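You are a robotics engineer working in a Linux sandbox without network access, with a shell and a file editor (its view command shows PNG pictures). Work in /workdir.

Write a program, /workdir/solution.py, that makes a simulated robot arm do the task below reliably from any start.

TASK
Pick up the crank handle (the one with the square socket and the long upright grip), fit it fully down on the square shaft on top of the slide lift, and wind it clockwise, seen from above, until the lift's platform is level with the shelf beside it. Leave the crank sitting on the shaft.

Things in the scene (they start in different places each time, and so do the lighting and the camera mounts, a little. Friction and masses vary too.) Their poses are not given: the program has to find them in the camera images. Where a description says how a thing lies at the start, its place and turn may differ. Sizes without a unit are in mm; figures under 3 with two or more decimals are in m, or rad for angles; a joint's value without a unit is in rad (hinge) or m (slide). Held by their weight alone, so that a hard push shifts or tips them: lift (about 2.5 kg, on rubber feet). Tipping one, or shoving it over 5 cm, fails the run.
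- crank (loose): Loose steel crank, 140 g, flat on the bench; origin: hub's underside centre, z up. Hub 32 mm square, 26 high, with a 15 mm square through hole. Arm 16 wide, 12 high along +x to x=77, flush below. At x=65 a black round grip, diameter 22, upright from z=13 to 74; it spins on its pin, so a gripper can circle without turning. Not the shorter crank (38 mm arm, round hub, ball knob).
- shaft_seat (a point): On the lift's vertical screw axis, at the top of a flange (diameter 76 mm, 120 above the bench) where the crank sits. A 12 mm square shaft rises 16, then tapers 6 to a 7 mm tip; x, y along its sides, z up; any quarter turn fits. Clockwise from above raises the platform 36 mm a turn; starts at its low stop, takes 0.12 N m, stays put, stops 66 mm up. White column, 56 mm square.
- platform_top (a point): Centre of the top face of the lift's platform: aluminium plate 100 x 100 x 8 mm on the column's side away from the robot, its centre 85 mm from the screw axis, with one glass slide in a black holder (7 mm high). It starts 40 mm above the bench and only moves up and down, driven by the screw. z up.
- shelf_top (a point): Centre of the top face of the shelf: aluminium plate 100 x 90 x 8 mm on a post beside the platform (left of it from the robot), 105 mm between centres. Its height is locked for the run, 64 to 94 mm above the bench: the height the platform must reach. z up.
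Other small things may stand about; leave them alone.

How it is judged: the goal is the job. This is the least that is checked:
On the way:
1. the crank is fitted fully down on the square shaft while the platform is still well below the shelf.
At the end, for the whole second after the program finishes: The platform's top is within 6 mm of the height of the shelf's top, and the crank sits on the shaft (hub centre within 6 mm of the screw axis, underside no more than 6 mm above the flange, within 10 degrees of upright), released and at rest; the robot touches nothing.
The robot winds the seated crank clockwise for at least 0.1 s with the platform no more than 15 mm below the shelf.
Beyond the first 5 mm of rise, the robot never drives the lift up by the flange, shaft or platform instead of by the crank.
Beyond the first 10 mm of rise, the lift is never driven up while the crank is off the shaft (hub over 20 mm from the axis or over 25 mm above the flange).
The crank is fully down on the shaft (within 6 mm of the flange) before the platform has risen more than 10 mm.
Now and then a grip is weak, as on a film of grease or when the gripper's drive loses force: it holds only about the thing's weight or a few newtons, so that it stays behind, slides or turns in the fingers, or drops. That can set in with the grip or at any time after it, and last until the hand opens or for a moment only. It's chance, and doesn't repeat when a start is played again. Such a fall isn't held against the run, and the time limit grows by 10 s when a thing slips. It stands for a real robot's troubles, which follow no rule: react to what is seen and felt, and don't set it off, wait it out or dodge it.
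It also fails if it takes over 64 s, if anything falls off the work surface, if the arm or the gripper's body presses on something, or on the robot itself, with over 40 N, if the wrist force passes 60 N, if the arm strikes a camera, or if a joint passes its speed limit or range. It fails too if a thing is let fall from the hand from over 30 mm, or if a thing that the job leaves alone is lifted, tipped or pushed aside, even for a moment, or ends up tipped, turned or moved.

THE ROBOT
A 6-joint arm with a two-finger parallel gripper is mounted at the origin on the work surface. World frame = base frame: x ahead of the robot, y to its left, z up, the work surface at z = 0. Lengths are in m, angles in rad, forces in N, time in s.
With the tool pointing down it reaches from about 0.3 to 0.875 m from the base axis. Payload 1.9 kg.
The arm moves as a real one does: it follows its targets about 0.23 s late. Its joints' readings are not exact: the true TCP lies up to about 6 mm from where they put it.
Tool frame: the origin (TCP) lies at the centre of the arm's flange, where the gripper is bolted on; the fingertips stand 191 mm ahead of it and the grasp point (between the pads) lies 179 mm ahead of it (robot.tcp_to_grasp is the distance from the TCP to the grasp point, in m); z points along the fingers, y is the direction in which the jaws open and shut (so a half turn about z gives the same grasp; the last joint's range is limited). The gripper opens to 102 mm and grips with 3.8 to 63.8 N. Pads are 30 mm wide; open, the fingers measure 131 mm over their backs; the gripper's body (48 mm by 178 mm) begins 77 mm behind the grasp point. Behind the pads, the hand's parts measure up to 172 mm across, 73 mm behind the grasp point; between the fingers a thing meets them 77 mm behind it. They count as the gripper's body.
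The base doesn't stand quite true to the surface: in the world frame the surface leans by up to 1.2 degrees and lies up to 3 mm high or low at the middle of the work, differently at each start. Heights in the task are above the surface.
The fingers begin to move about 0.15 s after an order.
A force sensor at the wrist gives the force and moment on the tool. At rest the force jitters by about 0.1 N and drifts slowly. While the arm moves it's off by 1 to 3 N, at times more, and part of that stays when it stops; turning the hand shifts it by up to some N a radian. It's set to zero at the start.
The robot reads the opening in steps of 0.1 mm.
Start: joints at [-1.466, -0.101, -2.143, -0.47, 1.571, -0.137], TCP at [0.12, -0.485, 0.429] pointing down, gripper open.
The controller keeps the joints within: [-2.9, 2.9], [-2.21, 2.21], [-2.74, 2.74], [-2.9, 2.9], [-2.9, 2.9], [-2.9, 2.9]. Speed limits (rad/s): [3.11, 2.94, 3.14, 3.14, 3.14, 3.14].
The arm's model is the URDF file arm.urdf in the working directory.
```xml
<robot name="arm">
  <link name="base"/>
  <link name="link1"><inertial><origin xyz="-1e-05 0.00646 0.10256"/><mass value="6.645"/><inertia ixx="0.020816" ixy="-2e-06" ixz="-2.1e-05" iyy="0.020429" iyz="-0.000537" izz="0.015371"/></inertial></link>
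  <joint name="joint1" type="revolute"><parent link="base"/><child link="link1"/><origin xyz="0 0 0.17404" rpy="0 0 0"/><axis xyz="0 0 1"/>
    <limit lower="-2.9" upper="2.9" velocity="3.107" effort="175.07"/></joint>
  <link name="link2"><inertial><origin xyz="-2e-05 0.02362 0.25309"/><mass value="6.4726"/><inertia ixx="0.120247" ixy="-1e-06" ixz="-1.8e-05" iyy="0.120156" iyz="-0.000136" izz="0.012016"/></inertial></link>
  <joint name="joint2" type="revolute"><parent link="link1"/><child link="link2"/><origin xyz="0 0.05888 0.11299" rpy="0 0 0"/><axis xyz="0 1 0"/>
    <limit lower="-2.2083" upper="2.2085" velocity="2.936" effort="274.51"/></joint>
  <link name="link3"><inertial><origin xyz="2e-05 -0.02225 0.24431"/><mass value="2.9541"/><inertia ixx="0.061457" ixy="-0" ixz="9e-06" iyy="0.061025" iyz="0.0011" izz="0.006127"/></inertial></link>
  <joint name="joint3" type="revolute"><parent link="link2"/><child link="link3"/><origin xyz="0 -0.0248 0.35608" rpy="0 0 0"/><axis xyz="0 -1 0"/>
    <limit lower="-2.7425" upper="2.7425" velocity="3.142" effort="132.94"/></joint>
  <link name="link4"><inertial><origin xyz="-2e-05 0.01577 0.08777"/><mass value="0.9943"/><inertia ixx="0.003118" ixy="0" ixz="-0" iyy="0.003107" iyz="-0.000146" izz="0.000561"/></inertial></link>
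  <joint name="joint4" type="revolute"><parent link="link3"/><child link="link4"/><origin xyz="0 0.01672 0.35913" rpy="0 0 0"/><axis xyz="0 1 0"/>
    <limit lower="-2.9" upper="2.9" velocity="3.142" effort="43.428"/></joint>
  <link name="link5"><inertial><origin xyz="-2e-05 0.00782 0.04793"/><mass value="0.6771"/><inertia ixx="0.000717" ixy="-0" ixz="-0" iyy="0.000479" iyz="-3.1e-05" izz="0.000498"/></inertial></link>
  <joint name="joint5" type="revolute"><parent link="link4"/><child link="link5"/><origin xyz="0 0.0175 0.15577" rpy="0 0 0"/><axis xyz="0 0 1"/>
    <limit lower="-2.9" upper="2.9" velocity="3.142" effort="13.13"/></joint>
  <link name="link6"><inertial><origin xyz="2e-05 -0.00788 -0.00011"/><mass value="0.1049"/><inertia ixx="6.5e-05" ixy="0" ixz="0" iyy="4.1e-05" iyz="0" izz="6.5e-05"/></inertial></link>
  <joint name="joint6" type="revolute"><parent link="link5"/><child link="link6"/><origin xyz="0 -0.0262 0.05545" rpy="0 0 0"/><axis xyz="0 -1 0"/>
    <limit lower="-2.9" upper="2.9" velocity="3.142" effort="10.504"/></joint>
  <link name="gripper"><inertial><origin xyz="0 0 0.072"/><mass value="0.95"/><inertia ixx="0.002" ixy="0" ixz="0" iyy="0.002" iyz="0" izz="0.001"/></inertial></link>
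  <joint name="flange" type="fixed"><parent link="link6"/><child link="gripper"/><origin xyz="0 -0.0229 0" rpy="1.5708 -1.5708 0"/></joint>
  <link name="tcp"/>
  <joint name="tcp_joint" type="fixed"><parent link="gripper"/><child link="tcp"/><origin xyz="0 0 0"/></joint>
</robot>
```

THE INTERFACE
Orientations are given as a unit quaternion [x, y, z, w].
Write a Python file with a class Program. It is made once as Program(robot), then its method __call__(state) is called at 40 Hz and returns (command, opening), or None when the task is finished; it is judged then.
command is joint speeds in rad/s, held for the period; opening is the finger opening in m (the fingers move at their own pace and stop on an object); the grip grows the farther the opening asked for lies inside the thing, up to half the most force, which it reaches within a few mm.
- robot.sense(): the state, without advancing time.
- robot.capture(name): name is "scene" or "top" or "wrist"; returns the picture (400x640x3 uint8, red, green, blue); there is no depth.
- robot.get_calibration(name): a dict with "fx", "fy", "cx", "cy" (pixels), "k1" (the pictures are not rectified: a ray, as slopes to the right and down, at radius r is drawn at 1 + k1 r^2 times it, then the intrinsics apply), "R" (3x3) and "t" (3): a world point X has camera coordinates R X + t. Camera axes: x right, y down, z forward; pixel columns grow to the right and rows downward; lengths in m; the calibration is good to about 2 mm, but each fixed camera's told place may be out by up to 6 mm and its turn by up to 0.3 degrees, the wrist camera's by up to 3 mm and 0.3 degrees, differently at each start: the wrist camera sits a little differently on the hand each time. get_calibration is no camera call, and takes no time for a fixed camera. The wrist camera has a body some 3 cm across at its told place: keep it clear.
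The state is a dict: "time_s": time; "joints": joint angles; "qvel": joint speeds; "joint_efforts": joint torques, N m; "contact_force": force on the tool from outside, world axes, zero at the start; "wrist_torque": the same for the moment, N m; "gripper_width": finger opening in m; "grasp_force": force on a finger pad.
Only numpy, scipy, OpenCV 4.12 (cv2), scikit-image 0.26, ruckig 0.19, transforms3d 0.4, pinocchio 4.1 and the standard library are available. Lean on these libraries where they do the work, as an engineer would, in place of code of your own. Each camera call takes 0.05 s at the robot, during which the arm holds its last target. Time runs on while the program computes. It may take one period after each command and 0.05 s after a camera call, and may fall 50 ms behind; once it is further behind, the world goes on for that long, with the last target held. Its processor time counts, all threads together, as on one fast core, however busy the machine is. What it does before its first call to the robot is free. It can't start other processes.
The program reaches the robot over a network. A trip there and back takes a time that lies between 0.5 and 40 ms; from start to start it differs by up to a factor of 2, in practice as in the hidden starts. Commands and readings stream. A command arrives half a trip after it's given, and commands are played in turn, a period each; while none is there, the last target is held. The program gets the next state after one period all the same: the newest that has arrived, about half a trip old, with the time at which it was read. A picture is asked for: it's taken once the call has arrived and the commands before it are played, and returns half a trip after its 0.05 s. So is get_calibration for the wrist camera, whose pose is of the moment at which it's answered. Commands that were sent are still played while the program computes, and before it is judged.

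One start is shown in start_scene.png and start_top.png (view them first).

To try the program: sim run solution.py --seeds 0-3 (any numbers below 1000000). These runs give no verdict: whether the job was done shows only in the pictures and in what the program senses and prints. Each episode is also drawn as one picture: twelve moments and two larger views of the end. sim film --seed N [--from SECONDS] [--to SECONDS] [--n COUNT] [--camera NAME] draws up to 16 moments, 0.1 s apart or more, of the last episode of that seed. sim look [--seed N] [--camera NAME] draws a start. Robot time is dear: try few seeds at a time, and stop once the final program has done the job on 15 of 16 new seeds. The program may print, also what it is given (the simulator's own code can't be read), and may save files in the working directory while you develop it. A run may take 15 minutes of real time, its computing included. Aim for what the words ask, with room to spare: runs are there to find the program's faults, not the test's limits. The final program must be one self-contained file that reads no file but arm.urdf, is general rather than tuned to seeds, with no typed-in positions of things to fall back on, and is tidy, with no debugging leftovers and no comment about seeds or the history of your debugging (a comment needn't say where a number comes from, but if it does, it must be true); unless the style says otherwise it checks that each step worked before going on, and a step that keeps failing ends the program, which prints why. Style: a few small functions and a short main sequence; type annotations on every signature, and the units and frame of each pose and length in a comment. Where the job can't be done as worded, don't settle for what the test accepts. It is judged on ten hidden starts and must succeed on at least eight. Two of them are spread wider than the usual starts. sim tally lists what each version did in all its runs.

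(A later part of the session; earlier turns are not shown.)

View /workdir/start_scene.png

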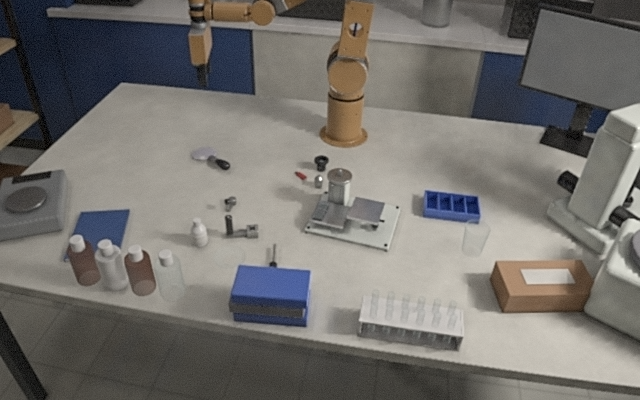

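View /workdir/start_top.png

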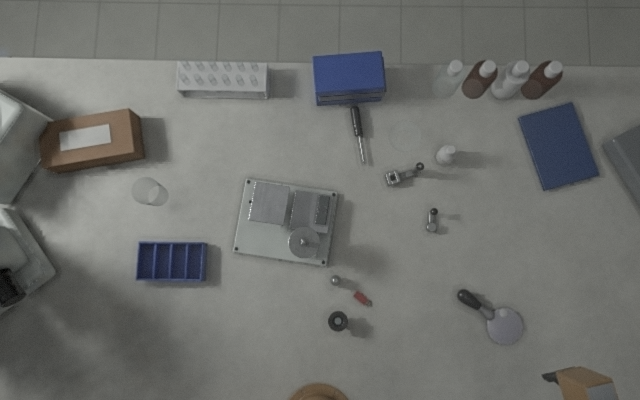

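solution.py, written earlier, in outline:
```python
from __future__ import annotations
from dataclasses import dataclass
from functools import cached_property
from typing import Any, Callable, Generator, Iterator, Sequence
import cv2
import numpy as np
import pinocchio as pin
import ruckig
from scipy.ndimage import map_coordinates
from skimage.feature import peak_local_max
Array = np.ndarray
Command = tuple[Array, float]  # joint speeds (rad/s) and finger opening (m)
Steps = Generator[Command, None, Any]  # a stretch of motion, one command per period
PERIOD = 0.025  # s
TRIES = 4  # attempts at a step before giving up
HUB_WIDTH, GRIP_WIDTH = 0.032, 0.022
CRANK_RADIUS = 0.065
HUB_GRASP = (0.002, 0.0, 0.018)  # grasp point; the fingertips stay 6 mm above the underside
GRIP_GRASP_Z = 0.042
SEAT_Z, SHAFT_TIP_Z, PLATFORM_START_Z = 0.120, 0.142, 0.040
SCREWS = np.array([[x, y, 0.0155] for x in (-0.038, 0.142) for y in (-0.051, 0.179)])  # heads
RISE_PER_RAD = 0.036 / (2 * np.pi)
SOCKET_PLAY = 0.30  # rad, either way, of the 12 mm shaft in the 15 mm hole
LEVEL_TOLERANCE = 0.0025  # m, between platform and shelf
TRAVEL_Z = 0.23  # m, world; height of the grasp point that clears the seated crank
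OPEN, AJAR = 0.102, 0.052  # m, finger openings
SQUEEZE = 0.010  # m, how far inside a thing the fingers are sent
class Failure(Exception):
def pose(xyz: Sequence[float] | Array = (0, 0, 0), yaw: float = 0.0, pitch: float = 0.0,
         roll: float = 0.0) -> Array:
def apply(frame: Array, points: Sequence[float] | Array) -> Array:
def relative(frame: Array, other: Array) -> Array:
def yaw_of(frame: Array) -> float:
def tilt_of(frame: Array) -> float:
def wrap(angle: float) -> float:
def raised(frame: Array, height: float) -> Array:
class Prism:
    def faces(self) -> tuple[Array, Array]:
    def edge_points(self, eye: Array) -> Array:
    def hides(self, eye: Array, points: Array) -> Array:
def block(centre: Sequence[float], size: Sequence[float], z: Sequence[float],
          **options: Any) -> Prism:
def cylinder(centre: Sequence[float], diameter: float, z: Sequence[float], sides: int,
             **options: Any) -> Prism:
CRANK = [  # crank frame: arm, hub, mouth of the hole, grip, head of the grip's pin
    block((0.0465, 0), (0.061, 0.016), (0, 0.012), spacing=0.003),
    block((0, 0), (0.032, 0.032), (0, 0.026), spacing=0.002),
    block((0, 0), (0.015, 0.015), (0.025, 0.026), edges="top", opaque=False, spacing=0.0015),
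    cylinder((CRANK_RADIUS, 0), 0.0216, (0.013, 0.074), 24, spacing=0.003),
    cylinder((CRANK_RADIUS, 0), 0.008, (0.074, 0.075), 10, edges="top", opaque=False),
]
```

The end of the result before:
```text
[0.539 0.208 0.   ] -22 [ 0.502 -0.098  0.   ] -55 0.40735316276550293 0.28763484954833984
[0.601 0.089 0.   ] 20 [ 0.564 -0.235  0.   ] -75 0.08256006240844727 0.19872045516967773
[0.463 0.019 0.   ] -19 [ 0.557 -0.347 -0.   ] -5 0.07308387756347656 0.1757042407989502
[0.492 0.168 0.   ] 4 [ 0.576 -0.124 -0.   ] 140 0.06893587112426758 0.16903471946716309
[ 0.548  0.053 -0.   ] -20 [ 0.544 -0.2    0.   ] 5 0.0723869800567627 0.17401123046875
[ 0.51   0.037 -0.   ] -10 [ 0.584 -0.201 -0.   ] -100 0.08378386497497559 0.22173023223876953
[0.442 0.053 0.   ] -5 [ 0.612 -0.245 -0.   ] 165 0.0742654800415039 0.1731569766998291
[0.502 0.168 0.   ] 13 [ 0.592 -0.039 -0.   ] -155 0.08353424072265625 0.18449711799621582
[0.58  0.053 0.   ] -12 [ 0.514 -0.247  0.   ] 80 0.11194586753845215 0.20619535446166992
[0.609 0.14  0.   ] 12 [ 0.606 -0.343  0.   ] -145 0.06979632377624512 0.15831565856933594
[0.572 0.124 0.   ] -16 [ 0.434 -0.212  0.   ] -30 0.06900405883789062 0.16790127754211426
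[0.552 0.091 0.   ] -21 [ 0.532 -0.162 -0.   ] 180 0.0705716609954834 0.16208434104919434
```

```bash
cd /workdir; cat solution.py wrap.txt > dev.py; sim run dev.py --seeds 0,3
```

```text
seed 0: ran (51.44 s, 1.77 s of it while the program computed)
  peaks (forces smoothed over 0.04 s; joint_speed as a share of its limit): {'wrist_N': 14.02, 'joint_speed': 0.51}
  printed:
    5.4 lift: 79% of its edges found, shelf at 85.5 mm
    9.4 crank: 81% of its edges found
    12.6 in hand: 78% of its edges found, at [ -2.4  -1.2 -18.9] mm, leaning 0.2 deg
    15.6 in hand: 80% of its edges found, at [ -2.9  -1.3 -20.2] mm, leaning 0.3 deg
    19.3 hub stopped at [ 0.5 -0.3 -0.9] mm from the seat
    21.3 on shaft: 82% of its edges found, [ 0.5 -0.  -1.4] mm from the seat, yaw 0
    32.6 on shaft: 76% of its edges found, [-1.1 -0.4 -0.2] mm from the seat, yaw -77
    34.4 plates: 78% of the edges found, [85.9 83.2] mm
    40.3 on shaft: 75% of its edges found, [-0.4  0.3  0.4] mm from the seat, yaw -89
    42.1 plates: 81% of the edges found, [85.8 83.1] mm
    48.1 on shaft: 73% of its edges found, [-1.   0.1 -0.7] mm from the seat, yaw -92
    49.9 plates: 82% of the edges found, [85.9 84. ] mm
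    49.9 done: the platform is level with the shelf
    49.9 rec/9755530978.pkl
seed 3: ran (56.71 s, 2.03 s of it while the program computed)
  peaks (forces smoothed over 0.04 s; joint_speed as a share of its limit): {'wrist_N': 9.24, 'joint_speed': 0.52}
  printed:
    5.3 lift: 82% of its edges found, shelf at 65.2 mm
    9.1 crank: 79% of its edges found
    12.1 in hand: 88% of its edges found, at [  2.1  -0.5 -17. ] mm, leaning 0.5 deg
    15.2 in hand: 89% of its edges found, at [  2.6  -0.6 -17.2] mm, leaning 2.0 deg
    18.5 hub stopped at [-0.1  0.4  1.4] mm from the seat
    20.6 on shaft: 85% of its edges found, [-0.3 -0.5  0.2] mm from the seat, yaw 180
    29.7 on shaft: 78% of its edges found, [ 1.  -0.1  0.5] mm from the seat, yaw -54
    31.4 plates: 90% of the edges found, [65.1 61. ] mm
    37.7 on shaft: 74% of its edges found, [0.8 0.2 0.6] mm from the seat, yaw -69
    39.5 plates: 90% of the edges found, [65.1 62.1] mm
    45.6 on shaft: 76% of its edges found, [1.1 0.1 1.3] mm from the seat, yaw -72
    47.3 plates: 89% of the edges found, [65.1 62.6] mm
    53.3 on shaft: 71% of its edges found, [0.9 0.3 1. ] mm from the seat, yaw -74
    55.1 plates: 89% of the edges found, [65.1 63. ] mm
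    55.1 done: the platform is level with the shelf
    55.1 rec/9759944122.pkl
seed 0 drawn, picture: /workdir/pics/film_20_0.png
seed 3 drawn, picture: /workdir/pics/film_20_3.png
2 run
```

View /workdir/pics/film_20_0.png

```bash
cd /workdir; cat > plot.py <<'E'
import pickle,sys,numpy as np,cv2
def plot(fs,out='m.png'):
  rows=[]
  for f in fs:
    d=pickle.load(open(f,'rb'));L=d['log'];W=1900
    def panel(Y,lo,hi,name):
        im=np.full((190,W,3),255,np.uint8)
        for t in range(0,64,2): x=int(t*30);cv2.line(im,(x,0),(x,190),(225,)*3);cv2.putText(im,str(t),(x,186),0,.35,(0,0,0))
        for v in np.linspace(lo,hi,5): y=int(190*(hi-v)/(hi-lo));cv2.line(im,(0,y),(W,y),(200,)*3);cv2.putText(im,'%g'%v,(0,y+10),0,.35,(0,0,0))
        for y,c in zip(Y.T,[(0,0,255),(0,160,0),(255,0,0),(0,0,0)]): cv2.polylines(im,[np.c_[L[:,0]*30,190*(hi-y)/(hi-lo)].astype(np.int32)],False,c)
        cv2.putText(im,name,(60,14),0,.5,(0,0,0));return im
    rows+=[panel(L[:,7:10],-12,12,f+' force'),panel(np.c_[L[:,10]*1e3,L[:,11],L[:,6]*400],0,120,'width, grip, z*.4')]
  cv2.imwrite(out,np.vstack(rows))
plot(sys.argv[1:])
E
python3 plot.py rec/*; python3 -c "
import pickle,numpy as np
np.set_printoptions(precision=1,suppress=True,linewidth=200)
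L=pickle.load(open('rec/9755530978.pkl','rb'))['log'];k=(L[:,0]>18.2)&(L[:,0]<19.6);print(np.c_[L[k,0]*10,L[k,3]*1e3,L[k,6]*1e3,L[k,7:10]])"
```

View /workdir/m.png

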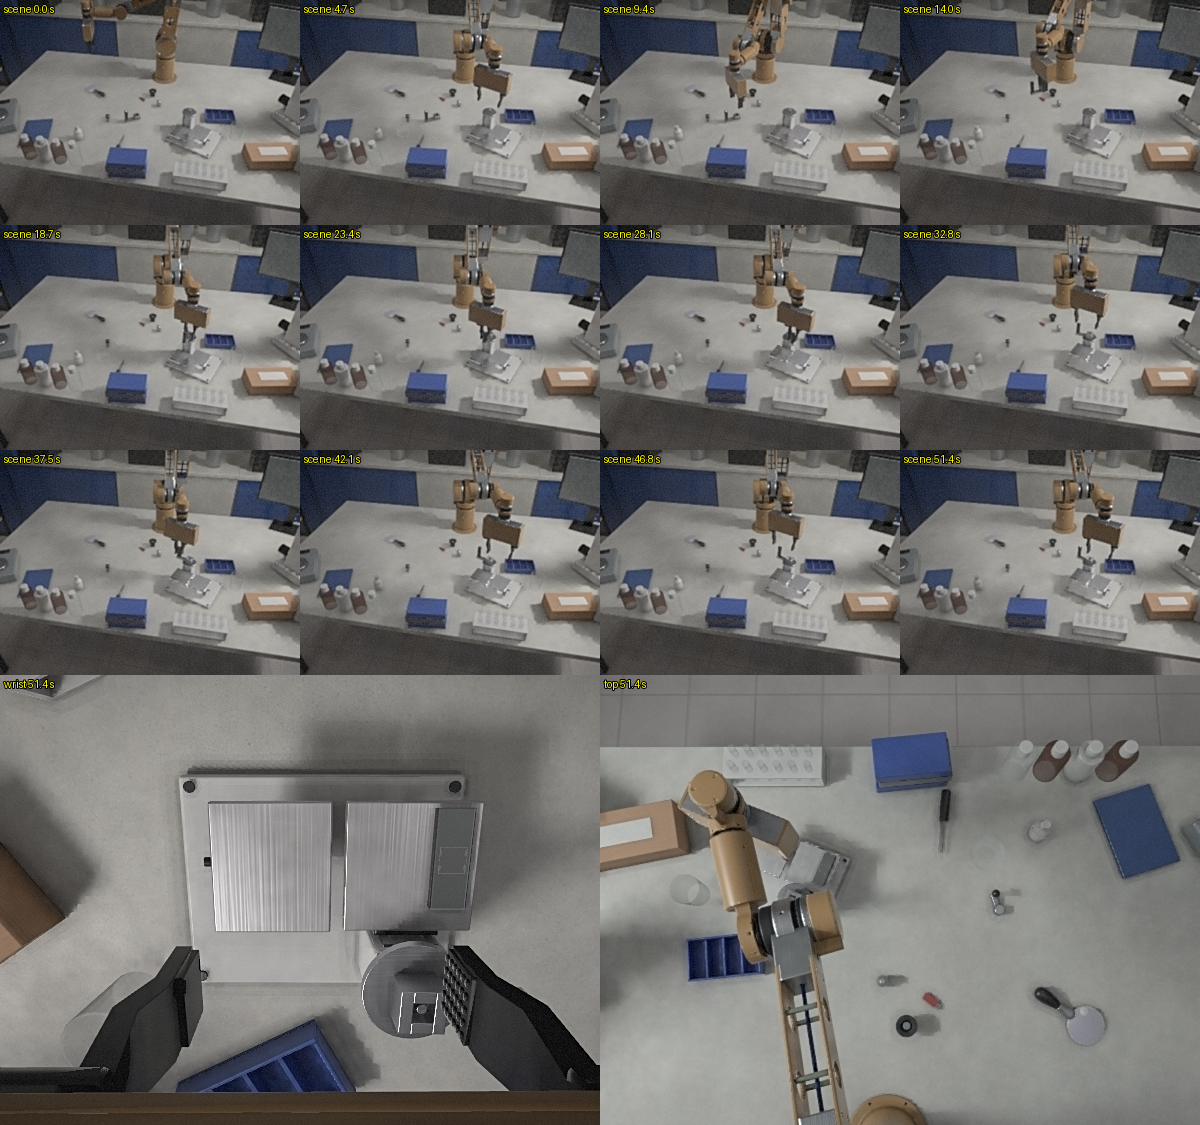

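```text
[[182.2 146.1 148.8  -3.8  -1.2  -1.2]
 [182.4 145.9 148.6  -3.9  -1.2  -1.4]
 [182.7 145.7 148.4  -3.8  -1.   -1.3]
 [182.9 145.5 148.2  -3.5  -1.1  -1.1]
 [183.2 145.3 147.9  -3.6  -1.1  -1.1]
 [183.4 145.1 147.8  -3.7  -1.2  -1.1]
 [183.7 144.9 147.5  -3.7  -1.2  -0.9]
 [183.9 144.7 147.3  -3.6  -1.1  -0.9]
 [184.2 144.5 147.1  -3.8  -1.   -1. ]
 [184.4 144.3 146.9  -3.8  -1.   -1. ]
 [184.7 144.1 146.7  -3.6  -1.1  -1.2]
 [184.9 143.9 146.5  -3.6  -1.1  -1. ]
 [185.2 143.7 146.3  -3.8  -1.1  -1.1]
 [185.4 143.5 146.1  -3.8  -1.   -0.9]
 [185.7 143.3 145.9  -3.8  -0.9  -0.9]
 [185.9 143.1 145.7  -3.8  -0.9  -0.9]
 [186.2 142.9 145.5  -3.8  -0.9  -1. ]
 [186.4 142.7 145.3  -3.9  -0.9  -1.1]
 [186.7 142.5 145.1  -3.9  -1.1  -0.6]
 [186.9 142.3 145.   -4.6  -1.1   2.5]
 [187.2 145.  145.   -7.3  -1.4   4.7]
 [187.4 145.  145.   -9.3  -1.4   7.7]
 [187.7 145.  144.9 -11.4  -1.3   9.9]
 [187.9 145.  144.9 -12.6  -1.3  11.8]
 [188.2 145.  144.9 -12.8  -1.3  11.6]
 [188.4 145.  144.9 -12.8  -1.4  11.6]
 [188.7 145.  144.9 -12.5  -1.3  11.1]
 [188.9 145.  145.  -11.8  -1.    9.2]
 [189.2 145.  145.  -10.6  -0.6   6.6]
 [189.4 145.  145.   -8.6  -0.3   4.9]
 [189.7 145.  145.   -7.1   0.2   3.4]
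 [189.9 145.  145.1  -5.8   0.4   2.4]
 [190.2 145.  145.1  -4.8   0.3   1.9]
 [190.4 145.  145.1  -4.1  -0.3   1.7]
 [190.7 145.  145.1  -3.7  -0.6   1.3]
 [190.9 145.  145.1  -3.5  -0.9   1.1]
 [191.2 145.  145.1  -3.4  -0.8   1.2]
 [191.4 145.  145.1  -3.4  -0.9   0.9]
 [191.7 145.  145.1  -3.3  -0.8   0.7]
 [191.9 145.  145.1  -3.5  -0.8   0.5]
 [192.2 145.  145.1  -3.5  -0.7   0.4]
 [192.4 145.  145.1  -3.6  -0.8   0.2]
 [192.7 145.  145.1  -3.6  -0.8  -0.1]
 [192.9 145.  145.1  -3.6  -0.9  -0.2]
 [193.2 145.  145.1  -3.5  -0.9  -0.3]
 [193.4 145.  145.1  -3.6  -0.9  -0.5]
 [193.7 145.  145.1  -3.7  -0.9  -0.5]
 [193.9 145.  145.1  -3.6  -0.8  -0.6]
 [194.2 145.  145.1  -3.6  -0.9  -0.6]
 [194.4 145.  145.1  -3.9  -0.8  -0.1]
 [194.7 145.  145.1  -3.8  -1.    0.2]
 [194.9 145.  145.2  -3.6  -1.1  -0. ]
 [195.2 145.  145.2  -3.6  -0.9   0.3]
 [195.4 145.  145.2  -3.7  -1.    0.1]
 [195.7 145.  145.2  -3.6  -1.    0.2]
 [195.9 145.  145.3  -3.7  -0.9   0. ]]
```

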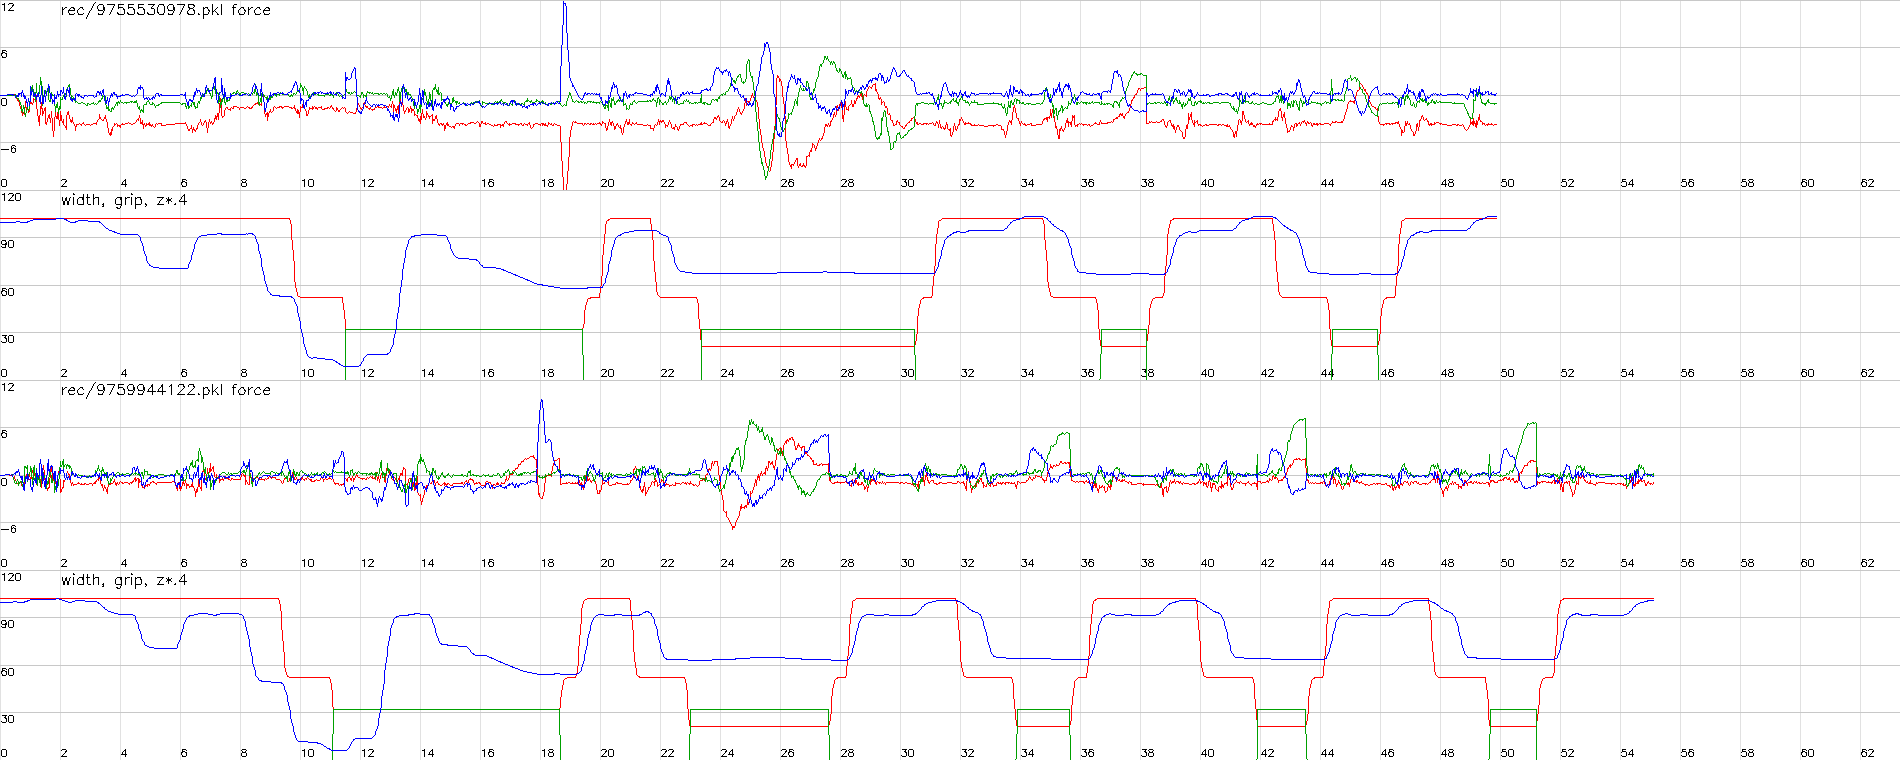

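```bash
cd /workdir; cat > t10.py <<'E'
import pickle,numpy as np,sys
from solution import *
np.set_printoptions(precision=1,suppress=True,linewidth=200)
d=pickle.load(open('rec/9759944122.pkl','rb'));L=d['log']
H=d['pics'][4][4];print(H)
F=H@pose((0,0,-.175));F[:2,3]=L[np.searchsorted(L[:,0],18.5),4:6]
for a,b in((22.5,28),(33.5,36),(41.5,43.7)):
  k=np.nonzero((L[:,0]>a)&(L[:,0]<b))[0][::6];T=apply(np.linalg.inv(F),L[k,1:4]);P=apply(np.linalg.inv(F),L[k,4:7]);f=(L[k,7:10]-L[k[0],7:10])@F[:3,:3];an=np.arctan2(P[:,1],P[:,0])
  print(np.c_[L[k,0],np.hypot(*T[:,:2].T)*1e3,np.degrees(np.arctan2(T[:,1],T[:,0])),np.hypot(*P[:,:2].T)*1e3,np.degrees(an),P[:,2]*1e3,f[:,0]*np.cos(an)+f[:,1]*np.sin(an),-f[:,0]*np.sin(an)+f[:,1]*np.cos(an),f[:,2],L[k,10]*1e3])
E
python3 t10.py; sim film --seed 3 --from 22.5 --to 28.5 --n 16 --camera wrist
```

```text
[[ 1.  -0.1 -0.   0.5]
 [ 0.1  1.  -0.   0.2]
 [ 0.   0.   1.   0.2]
 [ 0.   0.   0.   1. ]]
[[ 22.5  63.4 179.6  62.4 179.6 158.    0.   -0.    0.   51.9]
 [ 22.7  63.4 179.6  62.6 179.5 157.3  -0.3   0.1  -0.1  51.9]
 [ 22.8  63.4 179.6  62.8 179.5 157.   -0.3   0.1  -0.2  51.9]
 [ 23.   63.4 179.6  62.8 179.5 156.9  -0.3   0.1  -0.1  29. ]
 [ 23.1  63.4 179.6  62.8 179.6 156.8  -0.1   0.1   0.2  21.3]
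 [ 23.3  63.4 178.8  62.8 179.6 156.8   0.1   0.    0.5  21.3]
 [ 23.4  63.4 175.   62.9 179.3 156.7  -0.6   0.7   0.8  21.3]
 [ 23.6  63.4 167.8  63.  177.2 156.6  -1.4   0.5   1.   21.3]
 [ 23.7  63.4 157.4  62.7 172.  156.8  -2.2   0.9  -0.6  21.3]
 [ 23.9  63.5 145.1  62.4 163.7 157.1  -3.   -0.   -1.7  21.3]
 [ 24.   63.6 132.8  62.2 152.7 157.3  -1.2   1.8  -0.8  21.3]
 [ 24.2  63.9 120.5  62.6 140.8 157.3   1.7   3.4   0.6  21.3]
 [ 24.3  64.2 108.3  63.1 128.6 157.7   3.4   3.    0.   21.3]
 [ 24.5  64.7  96.1  63.7 116.4 158.2   4.6   3.3   0.4  21.3]
 [ 24.6  65.3  84.1  64.5 104.3 158.6   4.4   2.7  -0.2  21.3]
 [ 24.8  65.6  72.1  65.3  92.5 158.8   1.    2.7  -1.5  21.3]
 [ 24.9  66.   60.3  65.9  80.6 159.5   4.6   2.8  -2.7  21.3]
 [ 25.1  66.5  48.6  66.4  68.8 160.    6.2   3.1  -3.4  21.3]
 [ 25.2  67.   36.8  66.9  57.1 160.4   5.4   3.   -3.3  21.3]
 [ 25.4  67.2  25.1  67.3  45.3 160.5   5.    2.4  -3.1  21.3]
 [ 25.5  67.4  13.5  67.7  33.6 160.6   3.8   2.7  -2.6  21.3]
 [ 25.7  67.5   1.8  67.8  21.8 160.6   4.6   2.5  -1.9  21.3]
 [ 25.8  67.3  -9.8  68.   10.  160.5   3.    3.   -1.4  21.3]
 [ 26.   67.2 -21.4  68.   -1.7 160.    4.4   2.3  -0.7  21.3]
 [ 26.1  66.8 -33.   67.7 -13.4 159.9   3.7   3.6  -0.1  21.3]
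 [ 26.3  66.4 -44.7  67.3 -24.9 159.5   5.    3.1   1.4  21.3]
 [ 26.4  66.  -56.6  66.9 -36.5 159.2   5.3   3.1   0.9  21.3]
 [ 26.6  65.5 -68.3  66.4 -48.1 158.7   4.    2.4   2.   21.3]
 [ 26.7  65.1 -77.8  65.8 -59.8 158.3   4.2   2.9   2.5  21.3]
 [ 26.9  64.9 -84.2  65.2 -70.4 157.9   4.1   2.5   2.8  21.3]
 [ 27.   64.9 -87.3  64.8 -78.5 157.7   3.4   2.7   3.6  21.3]
 [ 27.2  64.9 -87.7  64.5 -83.7 157.5   2.4   2.3   4.3  21.3]
 [ 27.3  64.9 -87.7  64.5 -86.  157.4   1.    2.4   4.5  21.3]
 [ 27.5  64.9 -87.7  64.5 -86.7 157.4   0.4   2.6   4.7  21.3]
 [ 27.6  64.9 -87.7  64.5 -86.9 157.4   0.2   2.8   5.   21.3]
 [ 27.8  64.9 -87.7  64.4 -88.  156.2   0.3   0.2  -0.4  43.5]
 [ 27.9  64.9 -87.7  64.5 -88.1 156.1   0.1   0.4  -0.3  51.6]]
[[ 33.5  66.2 -53.8  66.6 -53.2 159.9   0.    0.    0.   51.9]
 [ 33.7  66.2 -53.8  66.5 -53.3 159.3  -0.3   0.1  -0.4  51.9]
 [ 33.8  66.2 -53.8  66.5 -53.4 159.1  -0.3   0.1  -0.3  35.6]
 [ 34.   66.2 -53.8  66.5 -53.4 159.   -0.3   0.2  -0.1  21.3]
 [ 34.1  66.2 -54.3  66.5 -53.4 159.   -0.    0.    0.1  21.3]
 [ 34.3  66.1 -57.4  66.5 -53.5 158.9  -0.1   0.5   1.2  21.3]
 [ 34.4  66.  -63.8  66.5 -55.1 158.7  -0.2   0.4   3.1  21.3]
 [ 34.6  65.7 -73.2  66.2 -59.6 158.6   0.1   0.9   2.5  21.3]
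 [ 34.7  65.5 -82.8  65.8 -67.1 158.5   0.3   0.8   2.   21.3]
 [ 34.9  65.3 -89.6  65.1 -76.2 158.3  -1.8   0.9   1.3  21.3]
 [ 35.   65.1 -93.3  64.7 -84.1 158.3  -3.2   2.9  -1.1  21.3]
 [ 35.2  64.8 -94.   64.5 -89.5 158.2  -3.8   2.3  -0.9  21.3]
 [ 35.3  64.8 -94.   64.5 -92.1 158.1  -5.    2.4  -0.4  21.3]
 [ 35.5  64.8 -94.   64.5 -92.9 158.   -5.3   2.6   0.   21.3]
 [ 35.6  64.8 -94.   64.5 -93.1 158.   -5.3   2.6   0.1  21.3]
 [ 35.8  64.8 -94.   65.2 -93.6 157.5  -0.1   0.1  -0.3  43.5]
 [ 35.9  64.8 -94.   65.2 -93.6 157.5  -0.3   0.   -0.1  51.6]]
[[ 41.5  65.9 -67.8  66.1 -67.1 159.5   0.    0.    0.   51.9]
 [ 41.7  65.9 -67.8  66.1 -67.3 158.9   0.2   0.1  -0.1  51.9]
 [ 41.8  65.9 -67.8  66.1 -67.4 158.6   0.2   0.2   0.1  41.8]
 [ 42.   65.9 -67.8  66.1 -67.4 158.5   0.3   0.4   0.3  21.3]
 [ 42.1  65.9 -68.1  66.1 -67.4 158.5   0.3   0.3   0.4  21.3]
 [ 42.3  65.8 -70.7  66.1 -67.4 158.4   0.3   0.3   1.   21.3]
 [ 42.4  65.6 -76.6  66.1 -68.6 158.2   0.2   1.1   3.3  21.3]
 [ 42.6  65.4 -84.9  65.8 -72.7 158.2   0.2   0.8   2.9  21.3]
 [ 42.7  65.2 -92.1  65.3 -79.4 158.   -0.2   0.9   2.3  21.3]
 [ 42.9  65.1 -96.2  64.7 -86.9 158.   -2.3   1.8  -0.4  21.3]
 [ 43.   64.7 -97.2  64.5 -92.5 158.   -4.6   2.7  -2.1  21.3]
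 [ 43.2  64.7 -97.2  64.5 -95.4 157.9  -6.3   3.1  -1.9  21.3]
 [ 43.3  64.7 -97.2  64.5 -96.3 157.8  -6.9   3.   -1.9  21.3]
 [ 43.5  64.7 -97.2  64.5 -96.6 157.8  -7.1   3.   -1.7  21.3]
 [ 43.6  64.7 -97.2  65.5 -96.7 157.6   0.2   0.4  -0.1  37.7]]
picture: /workdir/pics/part_0_3.png
```

View /workdir/pics/part_0_3.png

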